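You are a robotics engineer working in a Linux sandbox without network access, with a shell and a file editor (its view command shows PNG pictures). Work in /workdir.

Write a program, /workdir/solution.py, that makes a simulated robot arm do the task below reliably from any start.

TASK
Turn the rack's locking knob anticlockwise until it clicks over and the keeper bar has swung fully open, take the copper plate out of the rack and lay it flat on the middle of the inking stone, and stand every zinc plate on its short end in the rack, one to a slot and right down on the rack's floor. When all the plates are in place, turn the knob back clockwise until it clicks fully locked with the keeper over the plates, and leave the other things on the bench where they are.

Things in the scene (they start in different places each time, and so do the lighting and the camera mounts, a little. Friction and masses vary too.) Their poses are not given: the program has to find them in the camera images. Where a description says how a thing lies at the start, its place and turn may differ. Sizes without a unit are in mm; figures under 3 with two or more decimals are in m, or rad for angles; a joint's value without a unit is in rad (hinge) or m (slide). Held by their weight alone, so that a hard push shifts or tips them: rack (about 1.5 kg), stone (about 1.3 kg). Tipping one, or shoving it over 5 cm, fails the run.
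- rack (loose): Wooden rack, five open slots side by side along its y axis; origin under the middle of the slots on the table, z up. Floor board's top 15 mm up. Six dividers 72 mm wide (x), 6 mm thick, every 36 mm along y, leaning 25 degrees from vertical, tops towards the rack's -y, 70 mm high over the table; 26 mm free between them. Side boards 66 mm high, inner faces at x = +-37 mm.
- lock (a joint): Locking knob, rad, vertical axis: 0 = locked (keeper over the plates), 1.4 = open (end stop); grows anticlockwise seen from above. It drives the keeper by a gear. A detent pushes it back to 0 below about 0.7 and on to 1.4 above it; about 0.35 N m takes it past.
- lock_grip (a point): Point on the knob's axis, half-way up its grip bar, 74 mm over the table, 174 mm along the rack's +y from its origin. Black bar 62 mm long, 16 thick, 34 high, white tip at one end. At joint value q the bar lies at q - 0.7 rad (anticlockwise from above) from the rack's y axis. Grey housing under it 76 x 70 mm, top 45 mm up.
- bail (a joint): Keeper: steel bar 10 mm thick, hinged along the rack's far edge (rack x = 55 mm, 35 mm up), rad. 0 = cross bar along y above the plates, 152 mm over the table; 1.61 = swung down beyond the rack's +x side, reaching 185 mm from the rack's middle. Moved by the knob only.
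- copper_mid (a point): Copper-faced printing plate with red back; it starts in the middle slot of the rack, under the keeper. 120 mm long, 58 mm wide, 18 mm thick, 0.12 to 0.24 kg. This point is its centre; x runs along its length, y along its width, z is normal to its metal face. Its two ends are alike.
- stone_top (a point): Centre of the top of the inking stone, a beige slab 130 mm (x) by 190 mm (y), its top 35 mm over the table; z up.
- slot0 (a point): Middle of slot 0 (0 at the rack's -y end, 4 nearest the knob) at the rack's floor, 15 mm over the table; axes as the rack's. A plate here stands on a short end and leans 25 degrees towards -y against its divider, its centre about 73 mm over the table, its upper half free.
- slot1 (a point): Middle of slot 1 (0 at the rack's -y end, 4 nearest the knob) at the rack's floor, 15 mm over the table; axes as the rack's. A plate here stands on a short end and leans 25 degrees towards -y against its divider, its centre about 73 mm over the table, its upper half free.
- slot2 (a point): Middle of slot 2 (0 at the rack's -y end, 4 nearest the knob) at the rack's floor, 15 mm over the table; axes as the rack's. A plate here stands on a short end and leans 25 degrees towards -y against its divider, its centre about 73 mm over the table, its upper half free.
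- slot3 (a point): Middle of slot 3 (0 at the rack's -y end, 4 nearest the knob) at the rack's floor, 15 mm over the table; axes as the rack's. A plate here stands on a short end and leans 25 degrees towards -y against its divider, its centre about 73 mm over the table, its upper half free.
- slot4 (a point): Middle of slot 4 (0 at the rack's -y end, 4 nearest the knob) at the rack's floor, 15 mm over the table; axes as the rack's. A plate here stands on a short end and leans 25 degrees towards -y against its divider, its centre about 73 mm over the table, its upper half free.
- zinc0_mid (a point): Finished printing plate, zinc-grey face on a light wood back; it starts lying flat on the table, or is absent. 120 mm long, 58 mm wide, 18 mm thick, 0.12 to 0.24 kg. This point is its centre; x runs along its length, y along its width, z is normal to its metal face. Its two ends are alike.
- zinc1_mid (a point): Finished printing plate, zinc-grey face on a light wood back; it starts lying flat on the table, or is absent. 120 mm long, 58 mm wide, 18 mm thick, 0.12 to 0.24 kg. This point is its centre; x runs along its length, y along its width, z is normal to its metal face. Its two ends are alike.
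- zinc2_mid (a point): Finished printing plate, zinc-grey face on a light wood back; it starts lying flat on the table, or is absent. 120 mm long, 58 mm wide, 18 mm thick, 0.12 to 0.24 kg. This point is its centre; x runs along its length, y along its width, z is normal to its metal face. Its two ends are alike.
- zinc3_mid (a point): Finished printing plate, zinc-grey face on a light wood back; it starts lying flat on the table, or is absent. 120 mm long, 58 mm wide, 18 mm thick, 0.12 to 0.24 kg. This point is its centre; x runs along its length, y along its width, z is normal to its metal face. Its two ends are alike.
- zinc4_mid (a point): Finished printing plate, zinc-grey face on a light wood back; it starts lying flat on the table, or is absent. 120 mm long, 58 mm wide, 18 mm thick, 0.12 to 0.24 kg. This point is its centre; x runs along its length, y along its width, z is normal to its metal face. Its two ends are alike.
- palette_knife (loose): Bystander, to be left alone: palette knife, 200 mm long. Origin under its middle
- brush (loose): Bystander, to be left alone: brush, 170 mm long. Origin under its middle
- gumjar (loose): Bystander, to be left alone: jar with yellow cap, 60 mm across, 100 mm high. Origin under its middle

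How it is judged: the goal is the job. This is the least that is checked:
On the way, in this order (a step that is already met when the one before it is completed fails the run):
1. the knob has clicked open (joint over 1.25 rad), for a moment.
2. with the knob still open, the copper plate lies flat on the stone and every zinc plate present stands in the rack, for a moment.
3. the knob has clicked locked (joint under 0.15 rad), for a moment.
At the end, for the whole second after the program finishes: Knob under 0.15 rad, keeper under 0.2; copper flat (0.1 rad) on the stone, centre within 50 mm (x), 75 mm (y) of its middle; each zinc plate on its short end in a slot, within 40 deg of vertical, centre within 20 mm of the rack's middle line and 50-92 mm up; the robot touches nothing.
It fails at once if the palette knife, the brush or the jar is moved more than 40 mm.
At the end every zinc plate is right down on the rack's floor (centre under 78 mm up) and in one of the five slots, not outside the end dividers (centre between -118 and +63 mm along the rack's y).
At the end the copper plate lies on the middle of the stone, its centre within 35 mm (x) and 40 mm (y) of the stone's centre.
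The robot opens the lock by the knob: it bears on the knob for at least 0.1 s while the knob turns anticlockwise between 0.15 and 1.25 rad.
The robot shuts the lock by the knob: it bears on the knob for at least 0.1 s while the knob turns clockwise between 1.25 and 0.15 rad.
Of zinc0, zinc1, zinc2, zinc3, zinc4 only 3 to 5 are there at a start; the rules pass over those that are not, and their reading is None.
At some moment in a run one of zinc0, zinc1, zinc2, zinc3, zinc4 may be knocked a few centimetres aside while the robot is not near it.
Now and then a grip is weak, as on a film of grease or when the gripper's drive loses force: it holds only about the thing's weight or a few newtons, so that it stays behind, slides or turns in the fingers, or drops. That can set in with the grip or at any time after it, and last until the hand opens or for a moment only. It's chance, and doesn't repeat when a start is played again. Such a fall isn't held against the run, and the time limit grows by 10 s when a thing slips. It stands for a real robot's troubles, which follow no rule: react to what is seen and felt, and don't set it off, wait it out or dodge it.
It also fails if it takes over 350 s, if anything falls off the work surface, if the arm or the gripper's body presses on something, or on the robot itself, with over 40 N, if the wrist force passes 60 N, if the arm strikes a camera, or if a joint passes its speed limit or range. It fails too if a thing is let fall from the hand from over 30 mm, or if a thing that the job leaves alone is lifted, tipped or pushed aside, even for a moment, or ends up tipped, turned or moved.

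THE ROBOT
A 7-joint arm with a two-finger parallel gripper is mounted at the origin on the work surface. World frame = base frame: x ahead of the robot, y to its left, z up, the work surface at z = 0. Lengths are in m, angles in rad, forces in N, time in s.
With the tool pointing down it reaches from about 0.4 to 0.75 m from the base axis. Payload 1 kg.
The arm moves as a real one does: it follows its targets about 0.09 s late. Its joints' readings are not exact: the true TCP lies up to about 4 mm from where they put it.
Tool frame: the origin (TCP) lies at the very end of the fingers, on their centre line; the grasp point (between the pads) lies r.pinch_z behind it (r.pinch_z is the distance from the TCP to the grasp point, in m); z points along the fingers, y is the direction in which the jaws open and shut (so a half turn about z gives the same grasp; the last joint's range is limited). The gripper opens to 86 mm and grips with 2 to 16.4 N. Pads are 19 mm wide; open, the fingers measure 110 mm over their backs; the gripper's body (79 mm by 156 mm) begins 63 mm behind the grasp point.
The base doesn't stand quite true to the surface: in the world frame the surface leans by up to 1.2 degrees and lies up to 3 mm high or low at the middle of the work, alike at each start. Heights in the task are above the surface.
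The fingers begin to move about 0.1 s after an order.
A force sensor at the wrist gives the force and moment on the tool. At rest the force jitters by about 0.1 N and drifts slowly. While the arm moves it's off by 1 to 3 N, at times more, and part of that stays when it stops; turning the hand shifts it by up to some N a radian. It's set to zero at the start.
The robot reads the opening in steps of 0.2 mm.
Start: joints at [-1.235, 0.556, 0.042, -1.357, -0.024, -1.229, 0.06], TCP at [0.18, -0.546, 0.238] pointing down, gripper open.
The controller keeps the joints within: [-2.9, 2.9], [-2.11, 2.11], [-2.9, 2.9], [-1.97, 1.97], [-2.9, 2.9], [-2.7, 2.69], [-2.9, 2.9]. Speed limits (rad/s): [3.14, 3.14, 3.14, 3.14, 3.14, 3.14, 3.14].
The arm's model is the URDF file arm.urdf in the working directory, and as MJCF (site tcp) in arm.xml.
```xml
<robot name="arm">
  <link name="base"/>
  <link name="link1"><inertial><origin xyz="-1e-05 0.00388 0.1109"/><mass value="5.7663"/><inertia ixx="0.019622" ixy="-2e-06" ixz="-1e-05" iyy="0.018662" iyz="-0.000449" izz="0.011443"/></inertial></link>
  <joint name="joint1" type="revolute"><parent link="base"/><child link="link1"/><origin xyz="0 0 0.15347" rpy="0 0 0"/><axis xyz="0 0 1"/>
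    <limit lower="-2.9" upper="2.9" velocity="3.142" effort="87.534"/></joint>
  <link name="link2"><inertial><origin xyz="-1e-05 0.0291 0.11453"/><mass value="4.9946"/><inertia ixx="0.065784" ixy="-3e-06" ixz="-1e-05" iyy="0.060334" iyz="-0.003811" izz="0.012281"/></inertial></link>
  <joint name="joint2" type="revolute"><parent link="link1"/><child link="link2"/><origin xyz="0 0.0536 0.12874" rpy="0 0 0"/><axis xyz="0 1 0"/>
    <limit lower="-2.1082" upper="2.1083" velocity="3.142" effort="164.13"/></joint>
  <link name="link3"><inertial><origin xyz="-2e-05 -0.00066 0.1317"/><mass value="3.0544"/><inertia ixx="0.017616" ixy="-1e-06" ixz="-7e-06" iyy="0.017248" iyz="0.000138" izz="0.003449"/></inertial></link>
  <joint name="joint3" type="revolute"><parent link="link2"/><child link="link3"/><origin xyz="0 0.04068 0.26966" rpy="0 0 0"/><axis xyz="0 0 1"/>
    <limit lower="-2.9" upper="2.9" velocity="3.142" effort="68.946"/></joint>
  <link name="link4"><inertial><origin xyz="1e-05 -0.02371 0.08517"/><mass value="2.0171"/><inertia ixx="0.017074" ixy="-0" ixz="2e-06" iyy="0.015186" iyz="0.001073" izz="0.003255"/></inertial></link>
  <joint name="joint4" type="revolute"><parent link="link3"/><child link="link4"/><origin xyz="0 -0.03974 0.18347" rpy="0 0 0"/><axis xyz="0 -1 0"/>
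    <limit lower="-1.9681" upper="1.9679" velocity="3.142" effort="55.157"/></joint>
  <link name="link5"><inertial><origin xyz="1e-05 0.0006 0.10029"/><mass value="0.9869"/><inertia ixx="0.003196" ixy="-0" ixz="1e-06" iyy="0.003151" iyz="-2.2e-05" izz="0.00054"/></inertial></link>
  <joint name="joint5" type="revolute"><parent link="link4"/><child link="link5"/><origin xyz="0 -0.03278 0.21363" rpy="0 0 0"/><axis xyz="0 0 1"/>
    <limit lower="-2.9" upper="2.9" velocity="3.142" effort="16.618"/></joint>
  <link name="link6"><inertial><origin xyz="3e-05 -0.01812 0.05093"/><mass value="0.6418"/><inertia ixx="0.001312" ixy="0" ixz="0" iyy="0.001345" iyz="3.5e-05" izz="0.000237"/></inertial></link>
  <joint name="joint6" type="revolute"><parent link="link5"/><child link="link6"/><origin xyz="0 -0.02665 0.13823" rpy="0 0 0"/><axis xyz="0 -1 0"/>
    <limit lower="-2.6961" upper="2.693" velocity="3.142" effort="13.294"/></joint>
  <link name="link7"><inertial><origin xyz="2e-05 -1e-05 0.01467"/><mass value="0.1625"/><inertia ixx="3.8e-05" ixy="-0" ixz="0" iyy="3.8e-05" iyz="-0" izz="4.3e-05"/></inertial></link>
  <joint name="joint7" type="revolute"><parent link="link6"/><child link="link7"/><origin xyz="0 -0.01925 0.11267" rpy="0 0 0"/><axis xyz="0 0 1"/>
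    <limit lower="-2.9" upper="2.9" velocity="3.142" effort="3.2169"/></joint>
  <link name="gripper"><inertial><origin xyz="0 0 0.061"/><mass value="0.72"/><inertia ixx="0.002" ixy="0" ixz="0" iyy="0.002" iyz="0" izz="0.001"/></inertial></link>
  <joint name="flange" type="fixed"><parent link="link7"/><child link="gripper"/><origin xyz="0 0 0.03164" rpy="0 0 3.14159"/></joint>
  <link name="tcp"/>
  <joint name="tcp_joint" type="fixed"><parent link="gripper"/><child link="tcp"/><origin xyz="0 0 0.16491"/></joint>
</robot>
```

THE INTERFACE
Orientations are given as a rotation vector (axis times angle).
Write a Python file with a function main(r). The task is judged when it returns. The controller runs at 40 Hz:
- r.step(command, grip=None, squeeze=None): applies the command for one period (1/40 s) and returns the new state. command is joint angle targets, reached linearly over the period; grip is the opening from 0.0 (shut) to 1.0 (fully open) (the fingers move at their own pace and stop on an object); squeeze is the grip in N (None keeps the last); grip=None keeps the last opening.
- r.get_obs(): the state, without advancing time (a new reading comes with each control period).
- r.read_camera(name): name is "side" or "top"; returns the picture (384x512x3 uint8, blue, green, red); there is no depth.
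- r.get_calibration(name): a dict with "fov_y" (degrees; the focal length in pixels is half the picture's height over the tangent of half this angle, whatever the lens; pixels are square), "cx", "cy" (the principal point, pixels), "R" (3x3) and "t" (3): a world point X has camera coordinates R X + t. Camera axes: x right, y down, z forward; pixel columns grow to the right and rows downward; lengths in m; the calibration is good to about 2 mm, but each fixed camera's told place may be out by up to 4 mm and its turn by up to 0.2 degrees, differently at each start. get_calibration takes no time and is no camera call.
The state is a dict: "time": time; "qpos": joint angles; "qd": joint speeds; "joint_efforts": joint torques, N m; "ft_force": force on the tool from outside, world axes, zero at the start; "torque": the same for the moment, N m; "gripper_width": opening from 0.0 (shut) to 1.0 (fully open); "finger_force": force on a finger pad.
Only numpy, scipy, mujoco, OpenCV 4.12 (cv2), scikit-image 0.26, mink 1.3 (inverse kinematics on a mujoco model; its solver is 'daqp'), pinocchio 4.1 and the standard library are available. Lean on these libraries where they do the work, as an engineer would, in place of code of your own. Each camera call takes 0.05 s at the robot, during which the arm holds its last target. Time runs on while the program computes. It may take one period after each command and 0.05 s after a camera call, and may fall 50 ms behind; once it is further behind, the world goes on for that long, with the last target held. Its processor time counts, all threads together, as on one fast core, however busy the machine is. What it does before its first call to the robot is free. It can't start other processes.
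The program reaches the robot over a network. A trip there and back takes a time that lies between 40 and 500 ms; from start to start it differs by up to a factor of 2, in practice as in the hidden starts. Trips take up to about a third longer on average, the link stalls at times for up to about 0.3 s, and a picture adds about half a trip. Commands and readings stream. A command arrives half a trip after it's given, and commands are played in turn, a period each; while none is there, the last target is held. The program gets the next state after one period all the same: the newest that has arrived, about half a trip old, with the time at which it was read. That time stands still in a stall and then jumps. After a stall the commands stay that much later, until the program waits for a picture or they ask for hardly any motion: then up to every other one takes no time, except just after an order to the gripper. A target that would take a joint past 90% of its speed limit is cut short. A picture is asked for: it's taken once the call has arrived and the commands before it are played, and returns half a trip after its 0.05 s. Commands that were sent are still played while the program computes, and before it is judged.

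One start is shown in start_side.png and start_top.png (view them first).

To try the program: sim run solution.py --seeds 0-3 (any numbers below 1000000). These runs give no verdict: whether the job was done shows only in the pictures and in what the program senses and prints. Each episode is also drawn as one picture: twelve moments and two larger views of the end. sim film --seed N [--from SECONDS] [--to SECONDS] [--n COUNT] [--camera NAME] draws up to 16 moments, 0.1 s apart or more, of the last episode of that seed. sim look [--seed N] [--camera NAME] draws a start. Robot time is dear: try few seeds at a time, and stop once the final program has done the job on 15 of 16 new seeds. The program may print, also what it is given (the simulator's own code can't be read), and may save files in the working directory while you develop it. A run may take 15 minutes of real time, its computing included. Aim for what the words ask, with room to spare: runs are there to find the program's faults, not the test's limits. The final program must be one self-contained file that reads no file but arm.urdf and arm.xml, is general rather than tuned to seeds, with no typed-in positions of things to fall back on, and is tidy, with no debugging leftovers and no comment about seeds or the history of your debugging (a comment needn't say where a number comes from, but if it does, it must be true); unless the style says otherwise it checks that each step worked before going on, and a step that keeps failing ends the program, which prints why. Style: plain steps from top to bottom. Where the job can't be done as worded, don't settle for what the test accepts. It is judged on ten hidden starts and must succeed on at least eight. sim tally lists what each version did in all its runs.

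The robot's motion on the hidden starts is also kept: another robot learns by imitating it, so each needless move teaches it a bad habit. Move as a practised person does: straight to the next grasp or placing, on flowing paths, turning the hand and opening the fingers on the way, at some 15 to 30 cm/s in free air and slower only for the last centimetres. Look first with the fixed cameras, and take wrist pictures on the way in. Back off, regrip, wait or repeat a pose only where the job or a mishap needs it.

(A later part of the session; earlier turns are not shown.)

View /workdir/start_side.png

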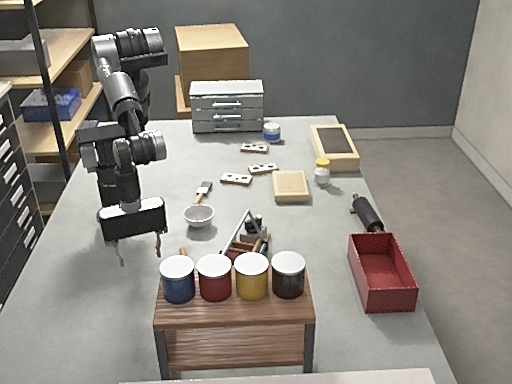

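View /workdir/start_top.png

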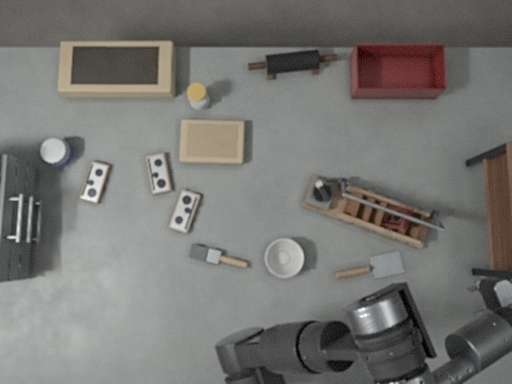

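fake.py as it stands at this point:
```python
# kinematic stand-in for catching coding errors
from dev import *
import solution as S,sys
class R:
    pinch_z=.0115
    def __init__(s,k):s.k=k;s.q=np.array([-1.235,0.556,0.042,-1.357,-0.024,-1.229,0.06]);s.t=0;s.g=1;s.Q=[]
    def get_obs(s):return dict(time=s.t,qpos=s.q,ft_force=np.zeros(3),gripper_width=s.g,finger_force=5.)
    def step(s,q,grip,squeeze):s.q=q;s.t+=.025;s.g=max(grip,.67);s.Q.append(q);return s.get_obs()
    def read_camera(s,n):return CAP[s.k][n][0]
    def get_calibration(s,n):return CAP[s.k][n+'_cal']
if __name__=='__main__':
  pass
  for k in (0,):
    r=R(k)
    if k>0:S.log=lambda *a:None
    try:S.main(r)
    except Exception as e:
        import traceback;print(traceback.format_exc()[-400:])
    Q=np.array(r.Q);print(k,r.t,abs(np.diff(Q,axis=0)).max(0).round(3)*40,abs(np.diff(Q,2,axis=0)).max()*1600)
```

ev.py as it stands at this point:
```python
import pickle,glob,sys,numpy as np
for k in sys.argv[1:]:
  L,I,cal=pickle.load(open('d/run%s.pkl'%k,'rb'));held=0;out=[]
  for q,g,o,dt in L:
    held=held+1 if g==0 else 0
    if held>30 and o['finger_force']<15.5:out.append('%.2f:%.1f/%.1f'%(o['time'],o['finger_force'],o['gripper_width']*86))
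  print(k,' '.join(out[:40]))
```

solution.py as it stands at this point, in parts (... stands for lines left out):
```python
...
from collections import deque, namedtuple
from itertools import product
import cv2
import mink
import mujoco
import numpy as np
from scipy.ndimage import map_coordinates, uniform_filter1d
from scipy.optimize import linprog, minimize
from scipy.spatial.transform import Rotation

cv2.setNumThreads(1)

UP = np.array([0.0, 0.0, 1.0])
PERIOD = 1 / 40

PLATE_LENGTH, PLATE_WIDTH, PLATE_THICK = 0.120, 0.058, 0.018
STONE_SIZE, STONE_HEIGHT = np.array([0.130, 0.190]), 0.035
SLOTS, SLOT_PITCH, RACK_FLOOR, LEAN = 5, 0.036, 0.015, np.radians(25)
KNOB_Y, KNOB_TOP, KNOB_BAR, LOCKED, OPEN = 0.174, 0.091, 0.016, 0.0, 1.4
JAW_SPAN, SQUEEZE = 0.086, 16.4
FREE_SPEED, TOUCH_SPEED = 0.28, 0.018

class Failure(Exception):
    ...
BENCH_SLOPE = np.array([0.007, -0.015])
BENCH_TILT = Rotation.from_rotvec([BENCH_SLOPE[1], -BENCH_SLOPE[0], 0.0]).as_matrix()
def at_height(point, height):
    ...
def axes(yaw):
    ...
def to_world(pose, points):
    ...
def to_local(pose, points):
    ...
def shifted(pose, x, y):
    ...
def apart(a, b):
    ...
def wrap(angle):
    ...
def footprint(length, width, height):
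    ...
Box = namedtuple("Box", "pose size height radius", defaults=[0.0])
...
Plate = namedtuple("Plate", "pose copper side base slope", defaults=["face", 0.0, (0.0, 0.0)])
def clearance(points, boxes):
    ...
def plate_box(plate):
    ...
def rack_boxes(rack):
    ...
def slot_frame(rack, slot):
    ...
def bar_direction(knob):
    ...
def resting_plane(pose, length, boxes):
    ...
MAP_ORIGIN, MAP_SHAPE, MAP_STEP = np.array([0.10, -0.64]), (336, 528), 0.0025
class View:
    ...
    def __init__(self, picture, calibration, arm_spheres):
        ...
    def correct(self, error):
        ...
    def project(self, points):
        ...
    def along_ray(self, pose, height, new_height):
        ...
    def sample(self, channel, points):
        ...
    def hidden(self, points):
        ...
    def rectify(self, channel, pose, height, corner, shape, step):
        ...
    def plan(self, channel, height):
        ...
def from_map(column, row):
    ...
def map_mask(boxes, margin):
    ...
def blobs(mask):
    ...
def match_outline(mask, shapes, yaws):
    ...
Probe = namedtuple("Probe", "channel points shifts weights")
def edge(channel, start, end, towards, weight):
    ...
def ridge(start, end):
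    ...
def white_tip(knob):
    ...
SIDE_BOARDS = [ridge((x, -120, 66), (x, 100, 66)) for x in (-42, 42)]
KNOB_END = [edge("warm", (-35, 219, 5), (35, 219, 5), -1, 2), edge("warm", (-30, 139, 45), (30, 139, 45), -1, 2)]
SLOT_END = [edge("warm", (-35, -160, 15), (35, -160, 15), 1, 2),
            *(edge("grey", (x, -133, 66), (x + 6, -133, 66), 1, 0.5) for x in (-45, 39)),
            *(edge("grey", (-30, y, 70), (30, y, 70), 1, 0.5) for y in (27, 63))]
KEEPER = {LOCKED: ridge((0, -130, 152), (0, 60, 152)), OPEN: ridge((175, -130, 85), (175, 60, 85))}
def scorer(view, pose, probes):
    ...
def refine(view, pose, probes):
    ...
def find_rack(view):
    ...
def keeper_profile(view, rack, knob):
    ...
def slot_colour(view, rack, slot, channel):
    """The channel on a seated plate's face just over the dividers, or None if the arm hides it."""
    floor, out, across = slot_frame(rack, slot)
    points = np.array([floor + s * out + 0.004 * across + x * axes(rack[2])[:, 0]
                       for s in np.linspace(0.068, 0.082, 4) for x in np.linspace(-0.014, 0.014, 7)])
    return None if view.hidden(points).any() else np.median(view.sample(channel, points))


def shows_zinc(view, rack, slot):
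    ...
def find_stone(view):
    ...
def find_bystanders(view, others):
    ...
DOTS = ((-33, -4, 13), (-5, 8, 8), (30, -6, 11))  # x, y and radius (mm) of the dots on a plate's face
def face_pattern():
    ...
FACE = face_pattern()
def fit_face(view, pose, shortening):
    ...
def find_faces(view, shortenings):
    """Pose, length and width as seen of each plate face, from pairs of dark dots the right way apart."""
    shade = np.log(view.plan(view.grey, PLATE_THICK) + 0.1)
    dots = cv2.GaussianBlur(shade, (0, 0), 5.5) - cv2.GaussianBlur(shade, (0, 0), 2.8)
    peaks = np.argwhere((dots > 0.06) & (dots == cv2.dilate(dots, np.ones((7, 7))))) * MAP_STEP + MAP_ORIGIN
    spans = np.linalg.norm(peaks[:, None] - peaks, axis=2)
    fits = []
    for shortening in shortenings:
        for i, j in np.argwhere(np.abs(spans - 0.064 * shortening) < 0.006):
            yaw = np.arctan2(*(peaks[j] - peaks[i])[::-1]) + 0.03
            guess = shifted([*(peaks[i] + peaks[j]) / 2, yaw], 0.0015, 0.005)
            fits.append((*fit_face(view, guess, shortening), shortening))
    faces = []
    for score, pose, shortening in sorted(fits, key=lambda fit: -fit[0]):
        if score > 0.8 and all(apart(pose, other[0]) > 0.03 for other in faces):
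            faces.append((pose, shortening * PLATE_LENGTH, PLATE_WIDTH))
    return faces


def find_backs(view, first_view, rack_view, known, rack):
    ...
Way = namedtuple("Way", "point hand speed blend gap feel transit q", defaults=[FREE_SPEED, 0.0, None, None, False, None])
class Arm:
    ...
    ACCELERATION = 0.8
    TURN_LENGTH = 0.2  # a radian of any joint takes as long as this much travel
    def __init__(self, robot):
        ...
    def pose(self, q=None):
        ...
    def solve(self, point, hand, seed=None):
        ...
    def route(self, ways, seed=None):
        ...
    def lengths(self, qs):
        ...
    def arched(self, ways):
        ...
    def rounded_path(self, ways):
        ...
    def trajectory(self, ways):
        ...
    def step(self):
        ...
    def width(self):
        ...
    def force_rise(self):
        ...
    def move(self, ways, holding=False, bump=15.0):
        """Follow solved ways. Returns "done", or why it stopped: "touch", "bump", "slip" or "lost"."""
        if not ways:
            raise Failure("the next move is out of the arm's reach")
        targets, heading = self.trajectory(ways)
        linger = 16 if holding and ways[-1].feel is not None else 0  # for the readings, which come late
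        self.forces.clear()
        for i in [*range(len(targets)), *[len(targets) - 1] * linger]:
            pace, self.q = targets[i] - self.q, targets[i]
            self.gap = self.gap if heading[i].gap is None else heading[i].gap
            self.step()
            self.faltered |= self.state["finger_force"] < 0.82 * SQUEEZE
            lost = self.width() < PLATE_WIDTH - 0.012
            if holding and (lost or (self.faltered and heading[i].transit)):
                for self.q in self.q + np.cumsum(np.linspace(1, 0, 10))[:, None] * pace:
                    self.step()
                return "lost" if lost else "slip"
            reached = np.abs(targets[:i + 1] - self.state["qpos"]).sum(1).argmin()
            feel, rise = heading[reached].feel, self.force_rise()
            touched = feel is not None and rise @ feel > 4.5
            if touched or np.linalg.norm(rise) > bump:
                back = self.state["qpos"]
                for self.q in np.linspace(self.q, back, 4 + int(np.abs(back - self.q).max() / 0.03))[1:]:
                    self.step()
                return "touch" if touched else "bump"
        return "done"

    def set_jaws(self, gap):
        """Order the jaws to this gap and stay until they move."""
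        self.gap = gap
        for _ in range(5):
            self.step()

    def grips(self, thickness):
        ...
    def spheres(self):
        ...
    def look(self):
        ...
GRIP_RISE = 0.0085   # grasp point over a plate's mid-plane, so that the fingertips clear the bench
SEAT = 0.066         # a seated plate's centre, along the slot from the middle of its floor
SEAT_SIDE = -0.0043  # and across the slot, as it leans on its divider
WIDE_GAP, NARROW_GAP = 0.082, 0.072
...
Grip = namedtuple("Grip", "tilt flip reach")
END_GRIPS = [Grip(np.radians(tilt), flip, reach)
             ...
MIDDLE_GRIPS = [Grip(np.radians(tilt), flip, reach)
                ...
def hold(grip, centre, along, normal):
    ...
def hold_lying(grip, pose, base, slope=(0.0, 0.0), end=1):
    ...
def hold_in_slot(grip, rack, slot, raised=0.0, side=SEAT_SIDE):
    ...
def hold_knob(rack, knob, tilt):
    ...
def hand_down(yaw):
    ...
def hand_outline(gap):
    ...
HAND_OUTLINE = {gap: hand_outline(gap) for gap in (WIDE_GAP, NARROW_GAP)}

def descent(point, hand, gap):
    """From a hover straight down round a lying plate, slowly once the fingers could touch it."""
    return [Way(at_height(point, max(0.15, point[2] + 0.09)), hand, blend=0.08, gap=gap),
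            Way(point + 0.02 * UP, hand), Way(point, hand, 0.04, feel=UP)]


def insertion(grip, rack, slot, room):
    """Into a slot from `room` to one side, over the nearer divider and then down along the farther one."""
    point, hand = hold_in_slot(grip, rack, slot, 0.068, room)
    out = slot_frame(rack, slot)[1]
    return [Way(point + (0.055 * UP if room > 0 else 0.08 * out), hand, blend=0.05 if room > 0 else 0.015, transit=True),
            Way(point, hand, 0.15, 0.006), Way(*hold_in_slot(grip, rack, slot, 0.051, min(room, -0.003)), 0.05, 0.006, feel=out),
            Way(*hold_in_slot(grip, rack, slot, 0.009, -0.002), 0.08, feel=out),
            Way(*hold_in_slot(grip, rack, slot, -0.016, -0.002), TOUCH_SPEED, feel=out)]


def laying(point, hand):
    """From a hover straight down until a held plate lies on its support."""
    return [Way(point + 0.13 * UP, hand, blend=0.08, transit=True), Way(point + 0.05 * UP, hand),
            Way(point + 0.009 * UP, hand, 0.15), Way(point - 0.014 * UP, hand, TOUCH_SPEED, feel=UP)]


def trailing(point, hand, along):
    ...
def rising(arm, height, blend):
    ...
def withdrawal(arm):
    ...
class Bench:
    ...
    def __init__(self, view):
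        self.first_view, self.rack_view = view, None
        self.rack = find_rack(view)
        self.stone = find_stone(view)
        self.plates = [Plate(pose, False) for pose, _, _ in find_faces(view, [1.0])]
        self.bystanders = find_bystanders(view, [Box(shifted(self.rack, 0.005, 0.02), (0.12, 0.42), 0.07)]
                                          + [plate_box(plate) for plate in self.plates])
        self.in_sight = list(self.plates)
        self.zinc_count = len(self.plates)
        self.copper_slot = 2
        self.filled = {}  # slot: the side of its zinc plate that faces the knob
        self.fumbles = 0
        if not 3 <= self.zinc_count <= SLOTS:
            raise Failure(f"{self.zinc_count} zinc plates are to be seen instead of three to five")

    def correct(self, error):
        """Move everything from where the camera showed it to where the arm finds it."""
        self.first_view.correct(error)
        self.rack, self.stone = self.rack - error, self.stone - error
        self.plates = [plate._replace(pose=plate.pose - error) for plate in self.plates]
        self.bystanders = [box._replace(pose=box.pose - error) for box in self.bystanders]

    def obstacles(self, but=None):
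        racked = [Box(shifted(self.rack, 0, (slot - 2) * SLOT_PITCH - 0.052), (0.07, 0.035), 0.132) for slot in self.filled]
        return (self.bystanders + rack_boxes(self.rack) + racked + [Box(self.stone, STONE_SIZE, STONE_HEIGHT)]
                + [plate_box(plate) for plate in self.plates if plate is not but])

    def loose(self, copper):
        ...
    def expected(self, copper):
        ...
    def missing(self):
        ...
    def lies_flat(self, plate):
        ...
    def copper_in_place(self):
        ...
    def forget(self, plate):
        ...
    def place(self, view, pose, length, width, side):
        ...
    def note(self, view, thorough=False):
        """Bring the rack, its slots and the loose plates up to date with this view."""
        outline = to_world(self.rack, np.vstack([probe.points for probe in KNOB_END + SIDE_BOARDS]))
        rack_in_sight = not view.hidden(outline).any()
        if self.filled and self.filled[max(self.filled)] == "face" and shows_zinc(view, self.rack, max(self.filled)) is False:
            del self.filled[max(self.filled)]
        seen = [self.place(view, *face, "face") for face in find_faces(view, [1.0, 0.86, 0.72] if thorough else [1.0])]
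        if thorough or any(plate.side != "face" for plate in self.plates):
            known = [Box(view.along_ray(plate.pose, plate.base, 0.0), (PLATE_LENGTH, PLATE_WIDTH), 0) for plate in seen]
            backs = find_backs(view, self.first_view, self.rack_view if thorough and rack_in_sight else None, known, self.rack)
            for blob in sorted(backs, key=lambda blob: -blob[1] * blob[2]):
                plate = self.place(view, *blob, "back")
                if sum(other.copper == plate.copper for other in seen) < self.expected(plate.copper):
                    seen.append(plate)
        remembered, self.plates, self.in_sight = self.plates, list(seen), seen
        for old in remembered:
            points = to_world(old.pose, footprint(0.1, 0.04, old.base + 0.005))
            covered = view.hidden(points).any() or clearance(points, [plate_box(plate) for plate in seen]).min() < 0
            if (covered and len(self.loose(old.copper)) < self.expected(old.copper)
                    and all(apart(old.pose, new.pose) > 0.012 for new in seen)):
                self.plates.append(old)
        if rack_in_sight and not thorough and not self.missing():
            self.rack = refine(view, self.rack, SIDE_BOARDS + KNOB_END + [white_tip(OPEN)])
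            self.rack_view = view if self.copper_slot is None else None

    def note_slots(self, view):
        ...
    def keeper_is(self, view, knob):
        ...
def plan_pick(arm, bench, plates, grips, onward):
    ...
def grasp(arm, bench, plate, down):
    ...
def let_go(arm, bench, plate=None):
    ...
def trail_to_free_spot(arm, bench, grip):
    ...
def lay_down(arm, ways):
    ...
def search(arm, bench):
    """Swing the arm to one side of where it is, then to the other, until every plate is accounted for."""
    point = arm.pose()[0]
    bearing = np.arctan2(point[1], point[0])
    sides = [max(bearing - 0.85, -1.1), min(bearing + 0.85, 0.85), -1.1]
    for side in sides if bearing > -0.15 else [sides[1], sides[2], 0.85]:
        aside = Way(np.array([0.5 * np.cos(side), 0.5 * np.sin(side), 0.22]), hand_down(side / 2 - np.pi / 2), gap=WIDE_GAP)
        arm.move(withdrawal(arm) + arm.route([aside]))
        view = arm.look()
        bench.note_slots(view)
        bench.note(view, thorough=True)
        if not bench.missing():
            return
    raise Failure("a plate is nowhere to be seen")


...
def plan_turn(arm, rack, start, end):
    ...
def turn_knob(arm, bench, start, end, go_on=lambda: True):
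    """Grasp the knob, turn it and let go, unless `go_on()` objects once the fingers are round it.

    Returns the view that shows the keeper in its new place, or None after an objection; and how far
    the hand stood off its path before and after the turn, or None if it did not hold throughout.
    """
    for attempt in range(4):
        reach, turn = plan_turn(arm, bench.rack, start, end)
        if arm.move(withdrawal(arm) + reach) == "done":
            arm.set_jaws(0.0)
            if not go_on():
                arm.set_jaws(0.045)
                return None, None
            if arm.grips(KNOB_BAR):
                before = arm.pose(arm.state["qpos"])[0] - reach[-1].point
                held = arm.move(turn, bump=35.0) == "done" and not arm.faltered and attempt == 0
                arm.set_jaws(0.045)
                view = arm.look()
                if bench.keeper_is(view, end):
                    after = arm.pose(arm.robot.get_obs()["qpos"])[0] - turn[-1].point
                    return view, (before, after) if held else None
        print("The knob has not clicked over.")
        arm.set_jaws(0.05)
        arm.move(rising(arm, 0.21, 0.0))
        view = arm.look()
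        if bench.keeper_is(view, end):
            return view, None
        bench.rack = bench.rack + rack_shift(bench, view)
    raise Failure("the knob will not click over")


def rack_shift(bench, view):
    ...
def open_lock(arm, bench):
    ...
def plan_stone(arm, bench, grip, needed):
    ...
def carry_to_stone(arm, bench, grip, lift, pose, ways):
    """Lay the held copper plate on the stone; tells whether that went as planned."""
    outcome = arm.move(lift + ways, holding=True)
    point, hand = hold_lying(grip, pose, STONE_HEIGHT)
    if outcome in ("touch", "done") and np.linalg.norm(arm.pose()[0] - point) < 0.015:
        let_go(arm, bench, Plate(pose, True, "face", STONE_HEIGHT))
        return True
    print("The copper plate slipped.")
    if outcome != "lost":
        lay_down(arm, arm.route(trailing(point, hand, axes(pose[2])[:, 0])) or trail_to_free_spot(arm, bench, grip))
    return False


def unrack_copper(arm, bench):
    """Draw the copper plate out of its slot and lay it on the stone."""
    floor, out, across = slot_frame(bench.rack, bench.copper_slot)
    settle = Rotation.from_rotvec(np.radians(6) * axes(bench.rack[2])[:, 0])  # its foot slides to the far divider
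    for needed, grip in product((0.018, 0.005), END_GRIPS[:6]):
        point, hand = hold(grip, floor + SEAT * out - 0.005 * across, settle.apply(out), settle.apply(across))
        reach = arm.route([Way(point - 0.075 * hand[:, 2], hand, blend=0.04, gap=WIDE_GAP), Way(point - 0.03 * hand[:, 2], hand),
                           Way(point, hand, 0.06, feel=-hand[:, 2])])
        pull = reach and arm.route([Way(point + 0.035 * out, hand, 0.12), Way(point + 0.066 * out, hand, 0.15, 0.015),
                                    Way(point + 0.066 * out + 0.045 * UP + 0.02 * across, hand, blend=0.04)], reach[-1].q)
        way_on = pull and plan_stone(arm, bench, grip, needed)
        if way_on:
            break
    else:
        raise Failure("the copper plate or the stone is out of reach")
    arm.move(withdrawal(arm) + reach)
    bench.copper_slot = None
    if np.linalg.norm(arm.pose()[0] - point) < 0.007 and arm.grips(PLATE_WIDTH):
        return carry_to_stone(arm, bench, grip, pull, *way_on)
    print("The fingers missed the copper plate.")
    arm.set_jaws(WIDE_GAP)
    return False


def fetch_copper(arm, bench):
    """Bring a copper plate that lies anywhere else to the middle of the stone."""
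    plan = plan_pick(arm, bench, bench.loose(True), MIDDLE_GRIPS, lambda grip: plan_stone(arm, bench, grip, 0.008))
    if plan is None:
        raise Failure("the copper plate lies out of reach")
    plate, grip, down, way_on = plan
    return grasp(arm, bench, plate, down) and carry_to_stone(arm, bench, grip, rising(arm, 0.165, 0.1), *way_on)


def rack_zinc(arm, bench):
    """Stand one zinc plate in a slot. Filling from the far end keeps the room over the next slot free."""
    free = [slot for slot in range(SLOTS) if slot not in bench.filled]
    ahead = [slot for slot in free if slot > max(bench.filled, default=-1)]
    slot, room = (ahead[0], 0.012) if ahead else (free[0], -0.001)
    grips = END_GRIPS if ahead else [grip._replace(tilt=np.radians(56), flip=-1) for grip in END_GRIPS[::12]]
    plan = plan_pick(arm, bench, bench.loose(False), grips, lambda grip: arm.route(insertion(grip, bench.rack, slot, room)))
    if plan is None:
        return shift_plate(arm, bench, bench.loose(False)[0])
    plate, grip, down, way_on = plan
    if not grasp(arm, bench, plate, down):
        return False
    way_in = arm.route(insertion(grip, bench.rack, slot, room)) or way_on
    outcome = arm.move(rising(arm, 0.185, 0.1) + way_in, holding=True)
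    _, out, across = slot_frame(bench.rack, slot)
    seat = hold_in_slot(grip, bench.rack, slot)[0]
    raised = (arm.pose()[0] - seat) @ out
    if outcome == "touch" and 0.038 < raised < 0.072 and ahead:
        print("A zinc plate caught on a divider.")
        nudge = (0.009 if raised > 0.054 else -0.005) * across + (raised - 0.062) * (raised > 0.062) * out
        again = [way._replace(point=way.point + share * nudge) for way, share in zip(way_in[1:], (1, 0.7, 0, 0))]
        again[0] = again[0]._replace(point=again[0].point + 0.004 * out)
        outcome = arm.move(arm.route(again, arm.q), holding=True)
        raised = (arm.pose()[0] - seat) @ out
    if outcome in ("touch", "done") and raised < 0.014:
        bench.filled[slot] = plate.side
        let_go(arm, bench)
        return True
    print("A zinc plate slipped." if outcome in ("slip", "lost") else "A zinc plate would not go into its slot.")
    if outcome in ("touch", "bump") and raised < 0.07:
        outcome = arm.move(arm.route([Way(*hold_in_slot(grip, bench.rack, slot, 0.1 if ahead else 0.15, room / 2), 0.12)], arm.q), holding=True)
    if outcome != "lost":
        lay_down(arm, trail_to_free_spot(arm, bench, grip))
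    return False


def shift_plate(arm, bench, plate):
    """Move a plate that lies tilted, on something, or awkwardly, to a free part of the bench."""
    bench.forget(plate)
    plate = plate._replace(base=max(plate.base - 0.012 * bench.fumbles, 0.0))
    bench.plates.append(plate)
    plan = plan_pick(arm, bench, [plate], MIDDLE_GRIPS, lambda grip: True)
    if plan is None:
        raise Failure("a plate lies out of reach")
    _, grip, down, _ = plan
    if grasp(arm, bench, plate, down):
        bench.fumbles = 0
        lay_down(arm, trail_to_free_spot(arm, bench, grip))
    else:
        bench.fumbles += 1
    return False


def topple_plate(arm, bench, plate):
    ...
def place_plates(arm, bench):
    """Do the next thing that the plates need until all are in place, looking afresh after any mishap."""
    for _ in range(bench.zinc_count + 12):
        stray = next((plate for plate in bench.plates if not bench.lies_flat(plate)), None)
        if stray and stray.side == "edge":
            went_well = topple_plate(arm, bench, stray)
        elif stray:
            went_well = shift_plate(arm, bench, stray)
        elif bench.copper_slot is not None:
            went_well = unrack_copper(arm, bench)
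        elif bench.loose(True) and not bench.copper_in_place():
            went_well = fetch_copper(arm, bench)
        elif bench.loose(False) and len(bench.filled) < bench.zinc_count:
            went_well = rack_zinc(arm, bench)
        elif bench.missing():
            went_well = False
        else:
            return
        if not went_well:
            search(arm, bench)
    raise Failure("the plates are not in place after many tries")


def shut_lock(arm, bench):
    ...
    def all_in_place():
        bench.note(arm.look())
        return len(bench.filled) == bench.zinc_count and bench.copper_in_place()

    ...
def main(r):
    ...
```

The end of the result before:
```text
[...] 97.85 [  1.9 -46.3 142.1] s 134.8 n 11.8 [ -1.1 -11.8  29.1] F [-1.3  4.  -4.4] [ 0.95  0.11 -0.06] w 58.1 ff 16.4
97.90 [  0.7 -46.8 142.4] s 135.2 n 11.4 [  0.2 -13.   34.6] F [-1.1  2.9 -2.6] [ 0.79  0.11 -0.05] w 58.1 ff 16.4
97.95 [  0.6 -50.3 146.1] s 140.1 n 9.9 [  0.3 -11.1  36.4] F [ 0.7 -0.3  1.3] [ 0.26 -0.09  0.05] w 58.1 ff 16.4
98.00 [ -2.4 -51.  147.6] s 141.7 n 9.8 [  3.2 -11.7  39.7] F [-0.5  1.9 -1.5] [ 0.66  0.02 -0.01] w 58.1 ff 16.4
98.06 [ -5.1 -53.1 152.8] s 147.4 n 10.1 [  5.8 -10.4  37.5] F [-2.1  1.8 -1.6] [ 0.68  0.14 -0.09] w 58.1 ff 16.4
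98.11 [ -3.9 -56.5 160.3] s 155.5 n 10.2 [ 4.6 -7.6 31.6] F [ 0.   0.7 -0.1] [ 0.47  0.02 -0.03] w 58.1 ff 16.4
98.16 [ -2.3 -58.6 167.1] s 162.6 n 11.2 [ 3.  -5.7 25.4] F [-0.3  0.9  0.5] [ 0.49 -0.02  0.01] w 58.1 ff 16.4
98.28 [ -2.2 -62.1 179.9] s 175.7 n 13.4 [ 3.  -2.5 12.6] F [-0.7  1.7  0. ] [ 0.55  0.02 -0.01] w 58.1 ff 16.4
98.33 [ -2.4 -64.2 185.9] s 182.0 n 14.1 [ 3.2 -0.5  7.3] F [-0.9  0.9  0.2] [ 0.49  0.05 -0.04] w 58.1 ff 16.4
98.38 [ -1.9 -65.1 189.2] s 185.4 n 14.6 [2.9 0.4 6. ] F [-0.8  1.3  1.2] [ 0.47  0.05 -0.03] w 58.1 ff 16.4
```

```bash
cd /workdir && cat > a9.py <<'E'
import pickle,sys,numpy as np,solution as S,cv2
from fake import R
arm=S.Arm(R(0));tiles=[]
for k in sys.argv[1:]:
  L,I,cal=pickle.load(open('d/run%s.pkl'%k,'rb'))
  rack=S.find_rack(S.View(I[0][2],cal['top'],[]));print(k,rack.round(3),(-cal['top']['R'].T@cal['top']['t']).round(2))
  for j,(n,_,im,o) in enumerate(I):
    arm.q=o['qpos'];v=S.View(im,cal['top'],arm.spheres())
    if j==1: rack=rack+S.refine(v,rack,S.SIDE_BOARDS+S.SLOT_END)-S.refine(S.View(I[0][2],cal['top'],[]),rack,S.SIDE_BOARDS+S.SLOT_END)
    w=[S.slot_colour(v,rack,s,v.warm) for s in range(5)]
    if sum(x is not None for x in w)>=4:
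      print(' ',j,'%.1f'%o['time'],['%.2f'%x if x is not None else '-' for x in w])
      c=v.project(S.to_world(rack,[0,-.02,.05])).astype(int);t=cv2.resize(im[c[1]-30:c[1]+30,c[0]-75:c[0]+75],None,fx=3,fy=3,interpolation=cv2.INTER_CUBIC)
      for s in range(5):
        f,out,ac=S.slot_frame(rack,s)
        for ss in(.068,.082):
          p=(v.project(f+ss*out+.004*ac)-c+[75,30]+.5)*3;cv2.circle(t,tuple(p.astype(int)),1,(0,0,255),-1)
      cv2.putText(t,k+' %d'%j,(2,12),0,.45,(0,255,0));tiles.append(t)
tiles=[t for t in tiles if t.shape==(180,450,3)][::2][:18]
while len(tiles)%3:tiles.append(tiles[0]*0)
cv2.imwrite('d/z.png',np.vstack([np.hstack(tiles[i:i+3]) for i in range(0,len(tiles),3)]))
E
python a9.py 233629 148967 092064 196405
```

View /workdir/d/z.png

```text
233629 [ 0.437 -0.321  0.01 ] [0.3  0.03 1.46]
  0 0.3 ['0.27', '0.29', '0.22', '0.28', '0.30']
  1 6.5 ['0.48', '0.60', '0.44', '0.50', '0.53']
  2 13.8 ['0.48', '0.48', '0.48', '0.50', '0.52']
  3 16.7 ['0.48', '0.48', '0.48', '0.50', '0.51']
  5 28.5 ['0.17', '0.47', '0.48', '0.50', '0.52']
  7 39.1 ['0.22', '0.17', '0.47', '0.50', '0.52']
  8 50.2 ['0.29', '0.06', '0.35', '0.59', '0.65']
  9 53.6 ['0.29', '0.08', '0.31', '0.64', '0.68']
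  10 57.7 ['0.30', '0.09', '0.38', '0.63', '-']
  11 68.5 ['0.31', '0.08', '0.37', '0.61', '-']
  12 72.1 ['0.29', '0.07', '0.30', '0.65', '0.68']
  13 76.1 ['0.29', '0.09', '0.42', '0.63', '0.64']
  14 89.2 ['0.27', '0.08', '0.28', '0.67', '0.68']
  15 93.3 ['0.29', '0.10', '0.40', '0.63', '0.65']
  16 104.2 ['0.27', '0.08', '0.28', '0.61', '0.64']
  17 107.7 ['0.26', '0.08', '0.26', '0.66', '0.69']
  18 111.8 ['0.28', '0.09', '0.38', '0.64', '0.67']
  19 122.8 ['0.28', '0.09', '0.30', '0.61', '0.64']
  20 126.3 ['0.27', '0.08', '0.27', '0.66', '0.69']
  21 130.4 ['0.28', '0.09', '0.39', '0.63', '0.67']
  22 142.0 ['0.27', '0.09', '0.28', '0.62', '0.66']
  23 145.5 ['0.27', '0.09', '0.24', '0.65', '0.71']
  24 149.2 ['0.26', '0.08', '0.24', '0.65', '0.72']
  25 151.8 ['0.20', '0.02', '0.19', '0.32', '0.31']
148967 [ 0.427 -0.33  -0.113] [0.32 0.04 1.46]
  0 0.3 ['0.25', '0.38', '0.35', '0.28', '0.29']
  1 6.5 ['0.56', '0.62', '0.52', '0.55', '0.56']
  2 13.9 ['0.42', '0.42', '0.42', '0.42', '-']
  3 18.1 ['0.46', '0.47', '0.49', '0.50', '0.50']
  5 30.1 ['0.09', '0.52', '0.51', '0.51', '0.46']
  7 40.7 ['0.15', '0.05', '0.42', '0.42', '0.41']
  8 46.5 ['0.16', '0.05', '0.44', '0.44', '0.46']
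  9 49.4 ['0.16', '0.06', '0.44', '0.44', '0.45']
  11 57.5 ['0.24', '0.22', '0.12', '0.54', '0.56']
  12 60.0 ['0.14', '0.13', '0.06', '0.26', '0.26']
092064 [ 0.552 -0.265  0.049] [0.34 0.02 1.45]
  0 0.3 ['0.32', '0.38', '0.29', '0.32', '0.32']
  1 7.0 ['0.45', '0.53', '0.45', '0.42', '0.42']
  2 14.2 ['0.42', '0.41', '0.39', '0.41', '0.41']
  3 19.4 ['0.45', '0.45', '0.44', '0.46', '0.43']
  5 31.2 ['0.12', '0.41', '0.40', '0.41', '0.41']
  7 41.2 ['0.21', '0.11', '0.39', '0.41', '0.41']
  9 51.7 ['0.24', '0.21', '0.12', '0.43', '0.42']
  11 63.6 ['0.25', '0.25', '0.25', '0.15', '0.42']
  12 71.0 ['0.23', '0.23', '0.27', '0.27', '-']
  13 74.0 ['0.22', '0.22', '0.25', '0.25', '0.15']
  14 76.5 ['0.13', '0.14', '0.17', '0.14', '0.07']
196405 [ 0.407 -0.31  -0.038] [0.31 0.03 1.46]
  0 0.2 ['0.26', '0.35', '0.24', '0.25', '0.26']
  1 6.6 ['0.55', '0.56', '0.43', '0.44', '0.43']
  2 13.5 ['0.40', '0.41', '0.39', '0.43', '-']
  3 16.9 ['0.40', '0.41', '0.40', '0.45', '0.45']
  5 26.6 ['0.10', '0.42', '0.43', '0.55', '-']
  7 37.0 ['0.19', '0.06', '0.39', '0.43', '0.41']
  9 48.7 ['0.21', '0.18', '0.08', '0.42', '0.41']
  11 57.9 ['0.21', '0.17', '0.08', '0.42', '0.41']
  13 67.3 ['0.21', '0.18', '0.08', '0.42', '0.41']
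  15 76.4 ['0.21', '0.19', '0.12', '0.06', '0.43']
  16 79.0 ['0.09', '0.14', '0.16', '0.07', '0.29']
```

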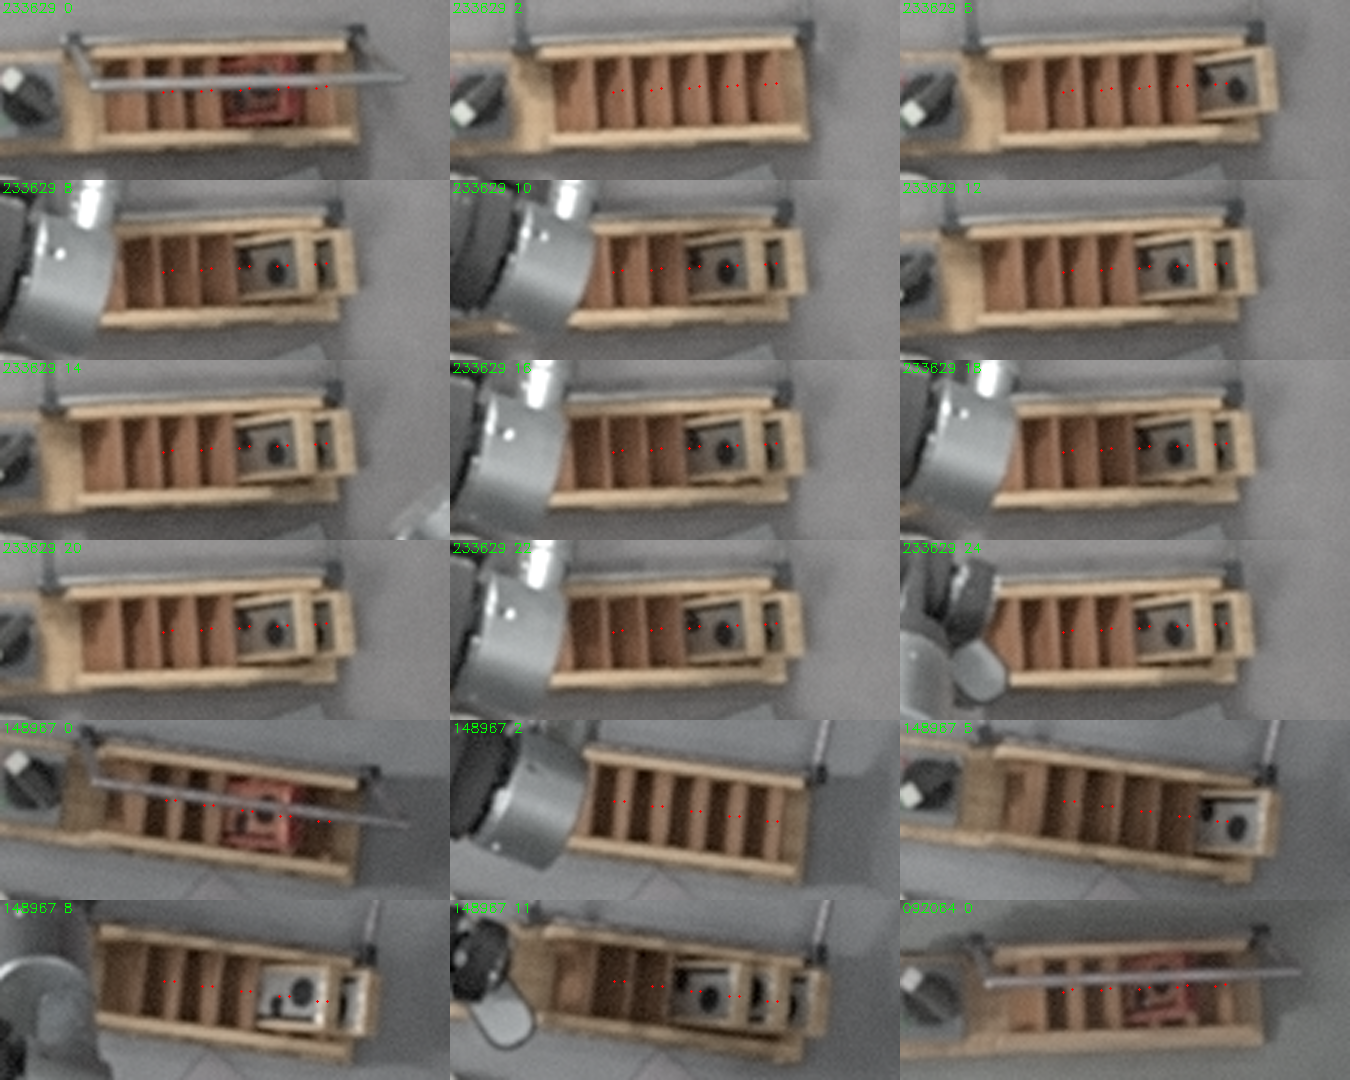

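```bash
cd /workdir && cp solution.py d/sol_v6.py && cat > e1.py <<'E'
exec(open('ed.py').read())
rep("np.linspace(0.068, 0.082, 4)","np.linspace(0.058, 0.07, 4)")
rep("The channel on a seated plate's face just over the dividers, or None if the arm hides it.","The channel on a seated plate's face at the mouth of its slot, or None if the arm hides it.")
rep("if score > 0.8 and","if score > 0.83 and")
rep("""            if touched or np.linalg.norm(rise) > bump:""","""            if touched or min(np.linalg.norm(rise), np.linalg.norm(self.state["ft_force"])) > bump:""")
rep('''    def set_jaws(self, gap):''','''    def catch_up(self):
        """Stay until the readings show the present target."""
        for _ in range(LATE_STEPS):
            self.step()

    def set_jaws(self, gap):''')
rep("linger = 16 if holding and ways[-1].feel is not None else 0  # for the readings, which come late","linger = LATE_STEPS if holding and ways[-1].feel is not None else 0")
rep("PERIOD = 1 / 40\n","PERIOD = 1 / 40\nLATE_STEPS = 16  # periods from a command to the reading that shows its effect\n")
between("def insertion(","def laying(",'''def insertion(grip, rack, slot, open_side):
    """Into a slot. If its side is open, the plate's foot sweeps in over the nearer, lower divider
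    until it brushes the farther one, where the plate gives by pivoting between the pads."""
    out = slot_frame(rack, slot)[1]
    room, sweep = (0.014, -0.007) if open_side else (-0.001, -0.002)
    point, hand = hold_in_slot(grip, rack, slot, 0.065, room)
    above = Way(point + 0.058 * UP, hand, blend=0.05) if open_side else Way(point + 0.08 * out, hand, blend=0.015)
    return [above._replace(transit=True), Way(point, hand, 0.15, 0.006),
            Way(*hold_in_slot(grip, rack, slot, 0.052, sweep), 0.06, 0.004, feel=out),
            Way(*hold_in_slot(grip, rack, slot, 0.04, sweep), 0.05, 0.004, feel=out),
            Way(*hold_in_slot(grip, rack, slot, 0.009, -0.001), 0.08, feel=out),
            Way(*hold_in_slot(grip, rack, slot, -0.016, -0.001), TOUCH_SPEED, feel=out)]


''')
rep("""        self.fumbles = 0
        if not 3""","""        self.aim = 0.0    # how far along the rack's y the hand feels the slots to be from where they are seen
        self.fumbles = 0
        if not 3""")
rep('''    def obstacles(self, but=None):''','''    def felt_rack(self):
        return shifted(self.rack, 0, np.clip(self.aim, -0.009, 0.009))

    def obstacles(self, but=None):''')
rep("""            self.rack = refine(view, self.rack, SIDE_BOARDS + KNOB_END + [white_tip(OPEN)])
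""","""            rack = refine(view, self.rack, SIDE_BOARDS + KNOB_END + [white_tip(OPEN)])
            if apart(rack, self.rack) > 0.003 or abs(rack[2] - self.rack[2]) > 0.02:
                self.rack = rack
""")
rep("""        if self.filled and self.filled[max(self.filled)] == "face" and shows_zinc(view, self.rack, max(self.filled)) is False:
            del self.filled[max(self.filled)]
        seen = [self.place(view, *face, "face") for face in find_faces(view, [1.0, 0.86, 0.72] if thorough else [1.0])]
""","""        seen = [self.place(view, *face, "face") for face in find_faces(view, [1.0, 0.86, 0.72] if thorough else [1.0])]
        if self.filled:
            last = max(self.filled)
            if self.filled[last] == "face" and shows_zinc(view, self.rack, last) is False:
                del self.filled[last]
""")
rep("""        view = arm.look()
        bench.note_slots(view)
        bench.note(view, thorough=True)
        if not bench.missing():
            return
""","""        view = arm.look()
        bench.note(view)
        if bench.missing():
            bench.note_slots(view)
            bench.note(view, thorough=True)
        if not bench.missing():
            return
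""")
rep('''    """Lay the held copper plate on the stone; tells whether that went as planned."""
    outcome = arm.move(lift + ways, holding=True)
    point, hand = hold_lying(grip, pose, STONE_HEIGHT)
    if outcome in ("touch", "done") and np.linalg.norm(arm.pose()[0] - point) < 0.015:
        let_go(arm, bench, Plate(pose, True, "face", STONE_HEIGHT))
        return True
''','''    """Lay the held copper plate on the stone. Returns how much higher than planned it landed, or None."""
    outcome = arm.move(lift + ways, holding=True)
    point, hand = hold_lying(grip, pose, STONE_HEIGHT)
    miss = arm.pose()[0] - point
    if outcome in ("touch", "done") and np.linalg.norm(miss) < 0.015:
        let_go(arm, bench, Plate(pose, True, "face", STONE_HEIGHT))
        return miss[2]
''')
rep("""or trail_to_free_spot(arm, bench, grip))
    return False
""","""or trail_to_free_spot(arm, bench, grip))
    return None
""")
rep('''    """Draw the copper plate out of its slot and lay it on the stone."""''','''    """Draw the copper plate out of its slot and lay it on the stone.

    A hand that was off across the slot lands the plate high or low, which corrects the aim at the slots.
    """''')
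rep("""    if np.linalg.norm(arm.pose()[0] - point) < 0.007 and arm.grips(PLATE_WIDTH):
        return carry_to_stone(arm, bench, grip, pull, *way_on)
    print("The fingers missed the copper plate.")
    arm.set_jaws(WIDE_GAP)
    return False
""","""    if np.linalg.norm(arm.pose()[0] - point) > 0.007 or not arm.grips(PLATE_WIDTH):
        print("The fingers missed the copper plate.")
        arm.set_jaws(WIDE_GAP)
        return False
    landing = carry_to_stone(arm, bench, grip, pull, *way_on)
    if landing is not None and not arm.faltered:
        bench.aim = -np.clip(0.6 * landing, -0.003, 0.004)
    return landing is not None
""")
rep("""    return grasp(arm, bench, plate, down) and carry_to_stone(arm, bench, grip, rising(arm, 0.165, 0.1), *way_on)
""","""    return grasp(arm, bench, plate, down) and carry_to_stone(arm, bench, grip, rising(arm, 0.165, 0.1), *way_on) is not None
""")
between("    slot, room = (ahead[0]","def shift_plate",'''    slot = (ahead or free)[0]
    grips = END_GRIPS if ahead else [grip._replace(tilt=np.radians(56), flip=-1) for grip in END_GRIPS[::12]]

    def way_in(grip):
        return arm.route(insertion(grip, bench.felt_rack(), slot, bool(ahead)))

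    plan = plan_pick(arm, bench, bench.loose(False), grips, way_in)
    if plan is None:
        return shift_plate(arm, bench, bench.loose(False)[0])
    plate, grip, down, way_on = plan
    if not grasp(arm, bench, plate, down):
        return False
    seat, hand = hold_in_slot(grip, bench.felt_rack(), slot)
    out = slot_frame(bench.rack, slot)[1]

    def raised():
        return (arm.pose()[0] - seat) @ out

    def drawn_out(height):
        return arm.route([Way(arm.pose()[0] + (height - raised()) * out, hand, 0.12, 0.01)], arm.q)

    outcome = arm.move(rising(arm, 0.185, 0.1) + (way_in(grip) or way_on), holding=True)
    if outcome == "touch" and 0.036 < raised() < 0.068 and not arm.faltered:
        print("A zinc plate caught on a divider.")
        bench.aim += 0.005 if raised() > 0.054 else -0.005
        arm.catch_up()
        outcome = arm.move(drawn_out(0.075) + (way_in(grip) or way_on)[1:], holding=True)
    if outcome in ("touch", "done") and raised() < 0.014:
        bench.filled[slot] = plate.side
        let_go(arm, bench)
        return True
    print("A zinc plate slipped." if outcome in ("slip", "lost") else "A zinc plate would not go into its slot.")
    if outcome in ("touch", "bump") and raised() < 0.07:
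        outcome = arm.move(drawn_out(0.1 if ahead else 0.15), holding=True)
    if outcome != "lost":
        lay_down(arm, trail_to_free_spot(arm, bench, grip))
    return False


''')
rep("""        return len(bench.filled) == bench.zinc_count and bench.copper_in_place()""","""        return len(bench.filled) == bench.zinc_count and not bench.loose(False) and bench.copper_in_place()""")
rep("""        elif bench.loose(False) and len(bench.filled) < bench.zinc_count:
            went_well = rack_zinc(arm, bench)
""","""        elif bench.loose(False):
            went_well = rack_zinc(arm, bench)
""")
rep("""            if self.filled[last] == "face" and shows_zinc(view, self.rack, last) is False:
                del self.filled[last]
""","""            one_too_many = sum(not plate.copper for plate in seen) > self.expected(False)
            if one_too_many or (self.filled[last] == "face" and shows_zinc(view, self.rack, last) is False):
                del self.filled[last]
""")
save()
E
python e1.py && python a9.py 233629 148967 092064 196405 | cut -c1-70
```

```text
233629 [ 0.437 -0.321  0.01 ] [0.3  0.03 1.46]
  0 0.3 ['0.29', '0.25', '0.21', '0.30', '0.31']
  1 6.5 ['0.51', '0.51', '0.56', '0.52', '0.54']
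  2 13.8 ['0.52', '0.54', '0.49', '0.51', '0.53']
  3 16.7 ['0.52', '0.54', '0.50', '0.52', '0.53']
  5 28.5 ['0.19', '0.55', '0.50', '0.52', '0.53']
  7 39.1 ['0.13', '0.19', '0.49', '0.51', '0.52']
  8 50.2 ['0.28', '0.12', '0.40', '0.54', '-']
  9 53.6 ['0.28', '0.12', '0.40', '0.55', '0.52']
  10 57.7 ['0.28', '0.15', '0.41', '0.54', '-']
  11 68.5 ['0.29', '0.13', '0.41', '0.53', '-']
  12 72.1 ['0.28', '0.13', '0.39', '0.54', '0.51']
  13 76.1 ['0.28', '0.15', '0.43', '0.54', '-']
  14 89.2 ['0.29', '0.11', '0.38', '0.59', '0.54']
  15 93.3 ['0.29', '0.14', '0.42', '0.57', '-']
  16 104.2 ['0.29', '0.10', '0.37', '0.56', '-']
  17 107.7 ['0.29', '0.11', '0.37', '0.58', '0.56']
  18 111.8 ['0.29', '0.13', '0.41', '0.58', '-']
  19 122.8 ['0.29', '0.11', '0.37', '0.55', '-']
  20 126.3 ['0.29', '0.11', '0.37', '0.58', '0.58']
  21 130.4 ['0.29', '0.14', '0.40', '0.56', '-']
  22 142.0 ['0.29', '0.11', '0.36', '0.57', '-']
  23 145.5 ['0.29', '0.11', '0.36', '0.61', '0.61']
  24 149.2 ['0.29', '0.11', '0.36', '0.61', '0.60']
  25 151.8 ['0.20', '0.06', '0.26', '0.28', '0.25']
148967 [ 0.427 -0.33  -0.113] [0.32 0.04 1.46]
  0 0.3 ['0.28', '0.34', '0.35', '0.33', '0.35']
  1 6.5 ['0.57', '0.51', '0.61', '0.57', '0.58']
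  2 13.9 ['0.54', '0.54', '0.54', '0.55', '-']
  3 18.1 ['0.55', '0.54', '0.52', '0.54', '0.53']
  5 30.1 ['0.11', '0.56', '0.52', '0.54', '0.55']
  7 40.7 ['0.08', '0.06', '0.54', '0.56', '0.58']
  8 46.5 ['0.08', '0.06', '0.53', '0.55', '0.56']
  9 49.4 ['0.08', '0.06', '0.53', '0.55', '0.57']
  11 57.5 ['0.20', '0.11', '0.18', '0.57', '0.58']
  12 60.0 ['0.09', '0.07', '0.09', '0.26', '0.23']
092064 [ 0.552 -0.265  0.049] [0.34 0.02 1.45]
  0 0.3 ['0.37', '0.35', '0.35', '0.40', '0.39']
  1 7.0 ['0.46', '0.47', '0.49', '0.45', '0.45']
  2 14.2 ['0.46', '0.46', '0.47', '0.48', '0.51']
  3 19.4 ['0.46', '0.46', '0.45', '0.46', '0.44']
  5 31.2 ['0.14', '0.47', '0.46', '0.48', '0.50']
  7 41.2 ['0.12', '0.13', '0.46', '0.48', '0.49']
  9 51.7 ['0.17', '0.14', '0.17', '0.45', '0.45']
  11 63.6 ['0.20', '0.22', '0.18', '0.17', '0.46']
  13 74.0 ['0.15', '0.16', '0.19', '0.18', '0.17']
  14 76.5 ['0.10', '0.11', '0.14', '0.08', '0.08']
196405 [ 0.407 -0.31  -0.038] [0.31 0.03 1.46]
  0 0.2 ['0.25', '0.27', '0.29', '0.23', '0.24']
  1 6.6 ['0.58', '0.44', '0.51', '0.60', '0.55']
  2 13.5 ['0.51', '0.51', '0.54', '0.61', '-']
  3 16.9 ['0.51', '0.52', '0.53', '0.58', '0.57']
  5 26.6 ['0.12', '0.55', '0.54', '0.60', '-']
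  7 37.0 ['0.09', '0.08', '0.53', '0.60', '0.58']
  9 48.7 ['0.13', '0.07', '0.11', '0.60', '0.59']
  11 57.9 ['0.13', '0.07', '0.12', '0.61', '0.59']
  13 67.3 ['0.13', '0.07', '0.12', '0.60', '0.57']
  15 76.4 ['0.13', '0.09', '0.02', '0.12', '0.57']
  16 79.0 ['0.05', '0.09', '0.11', '0.10', '0.24']
```

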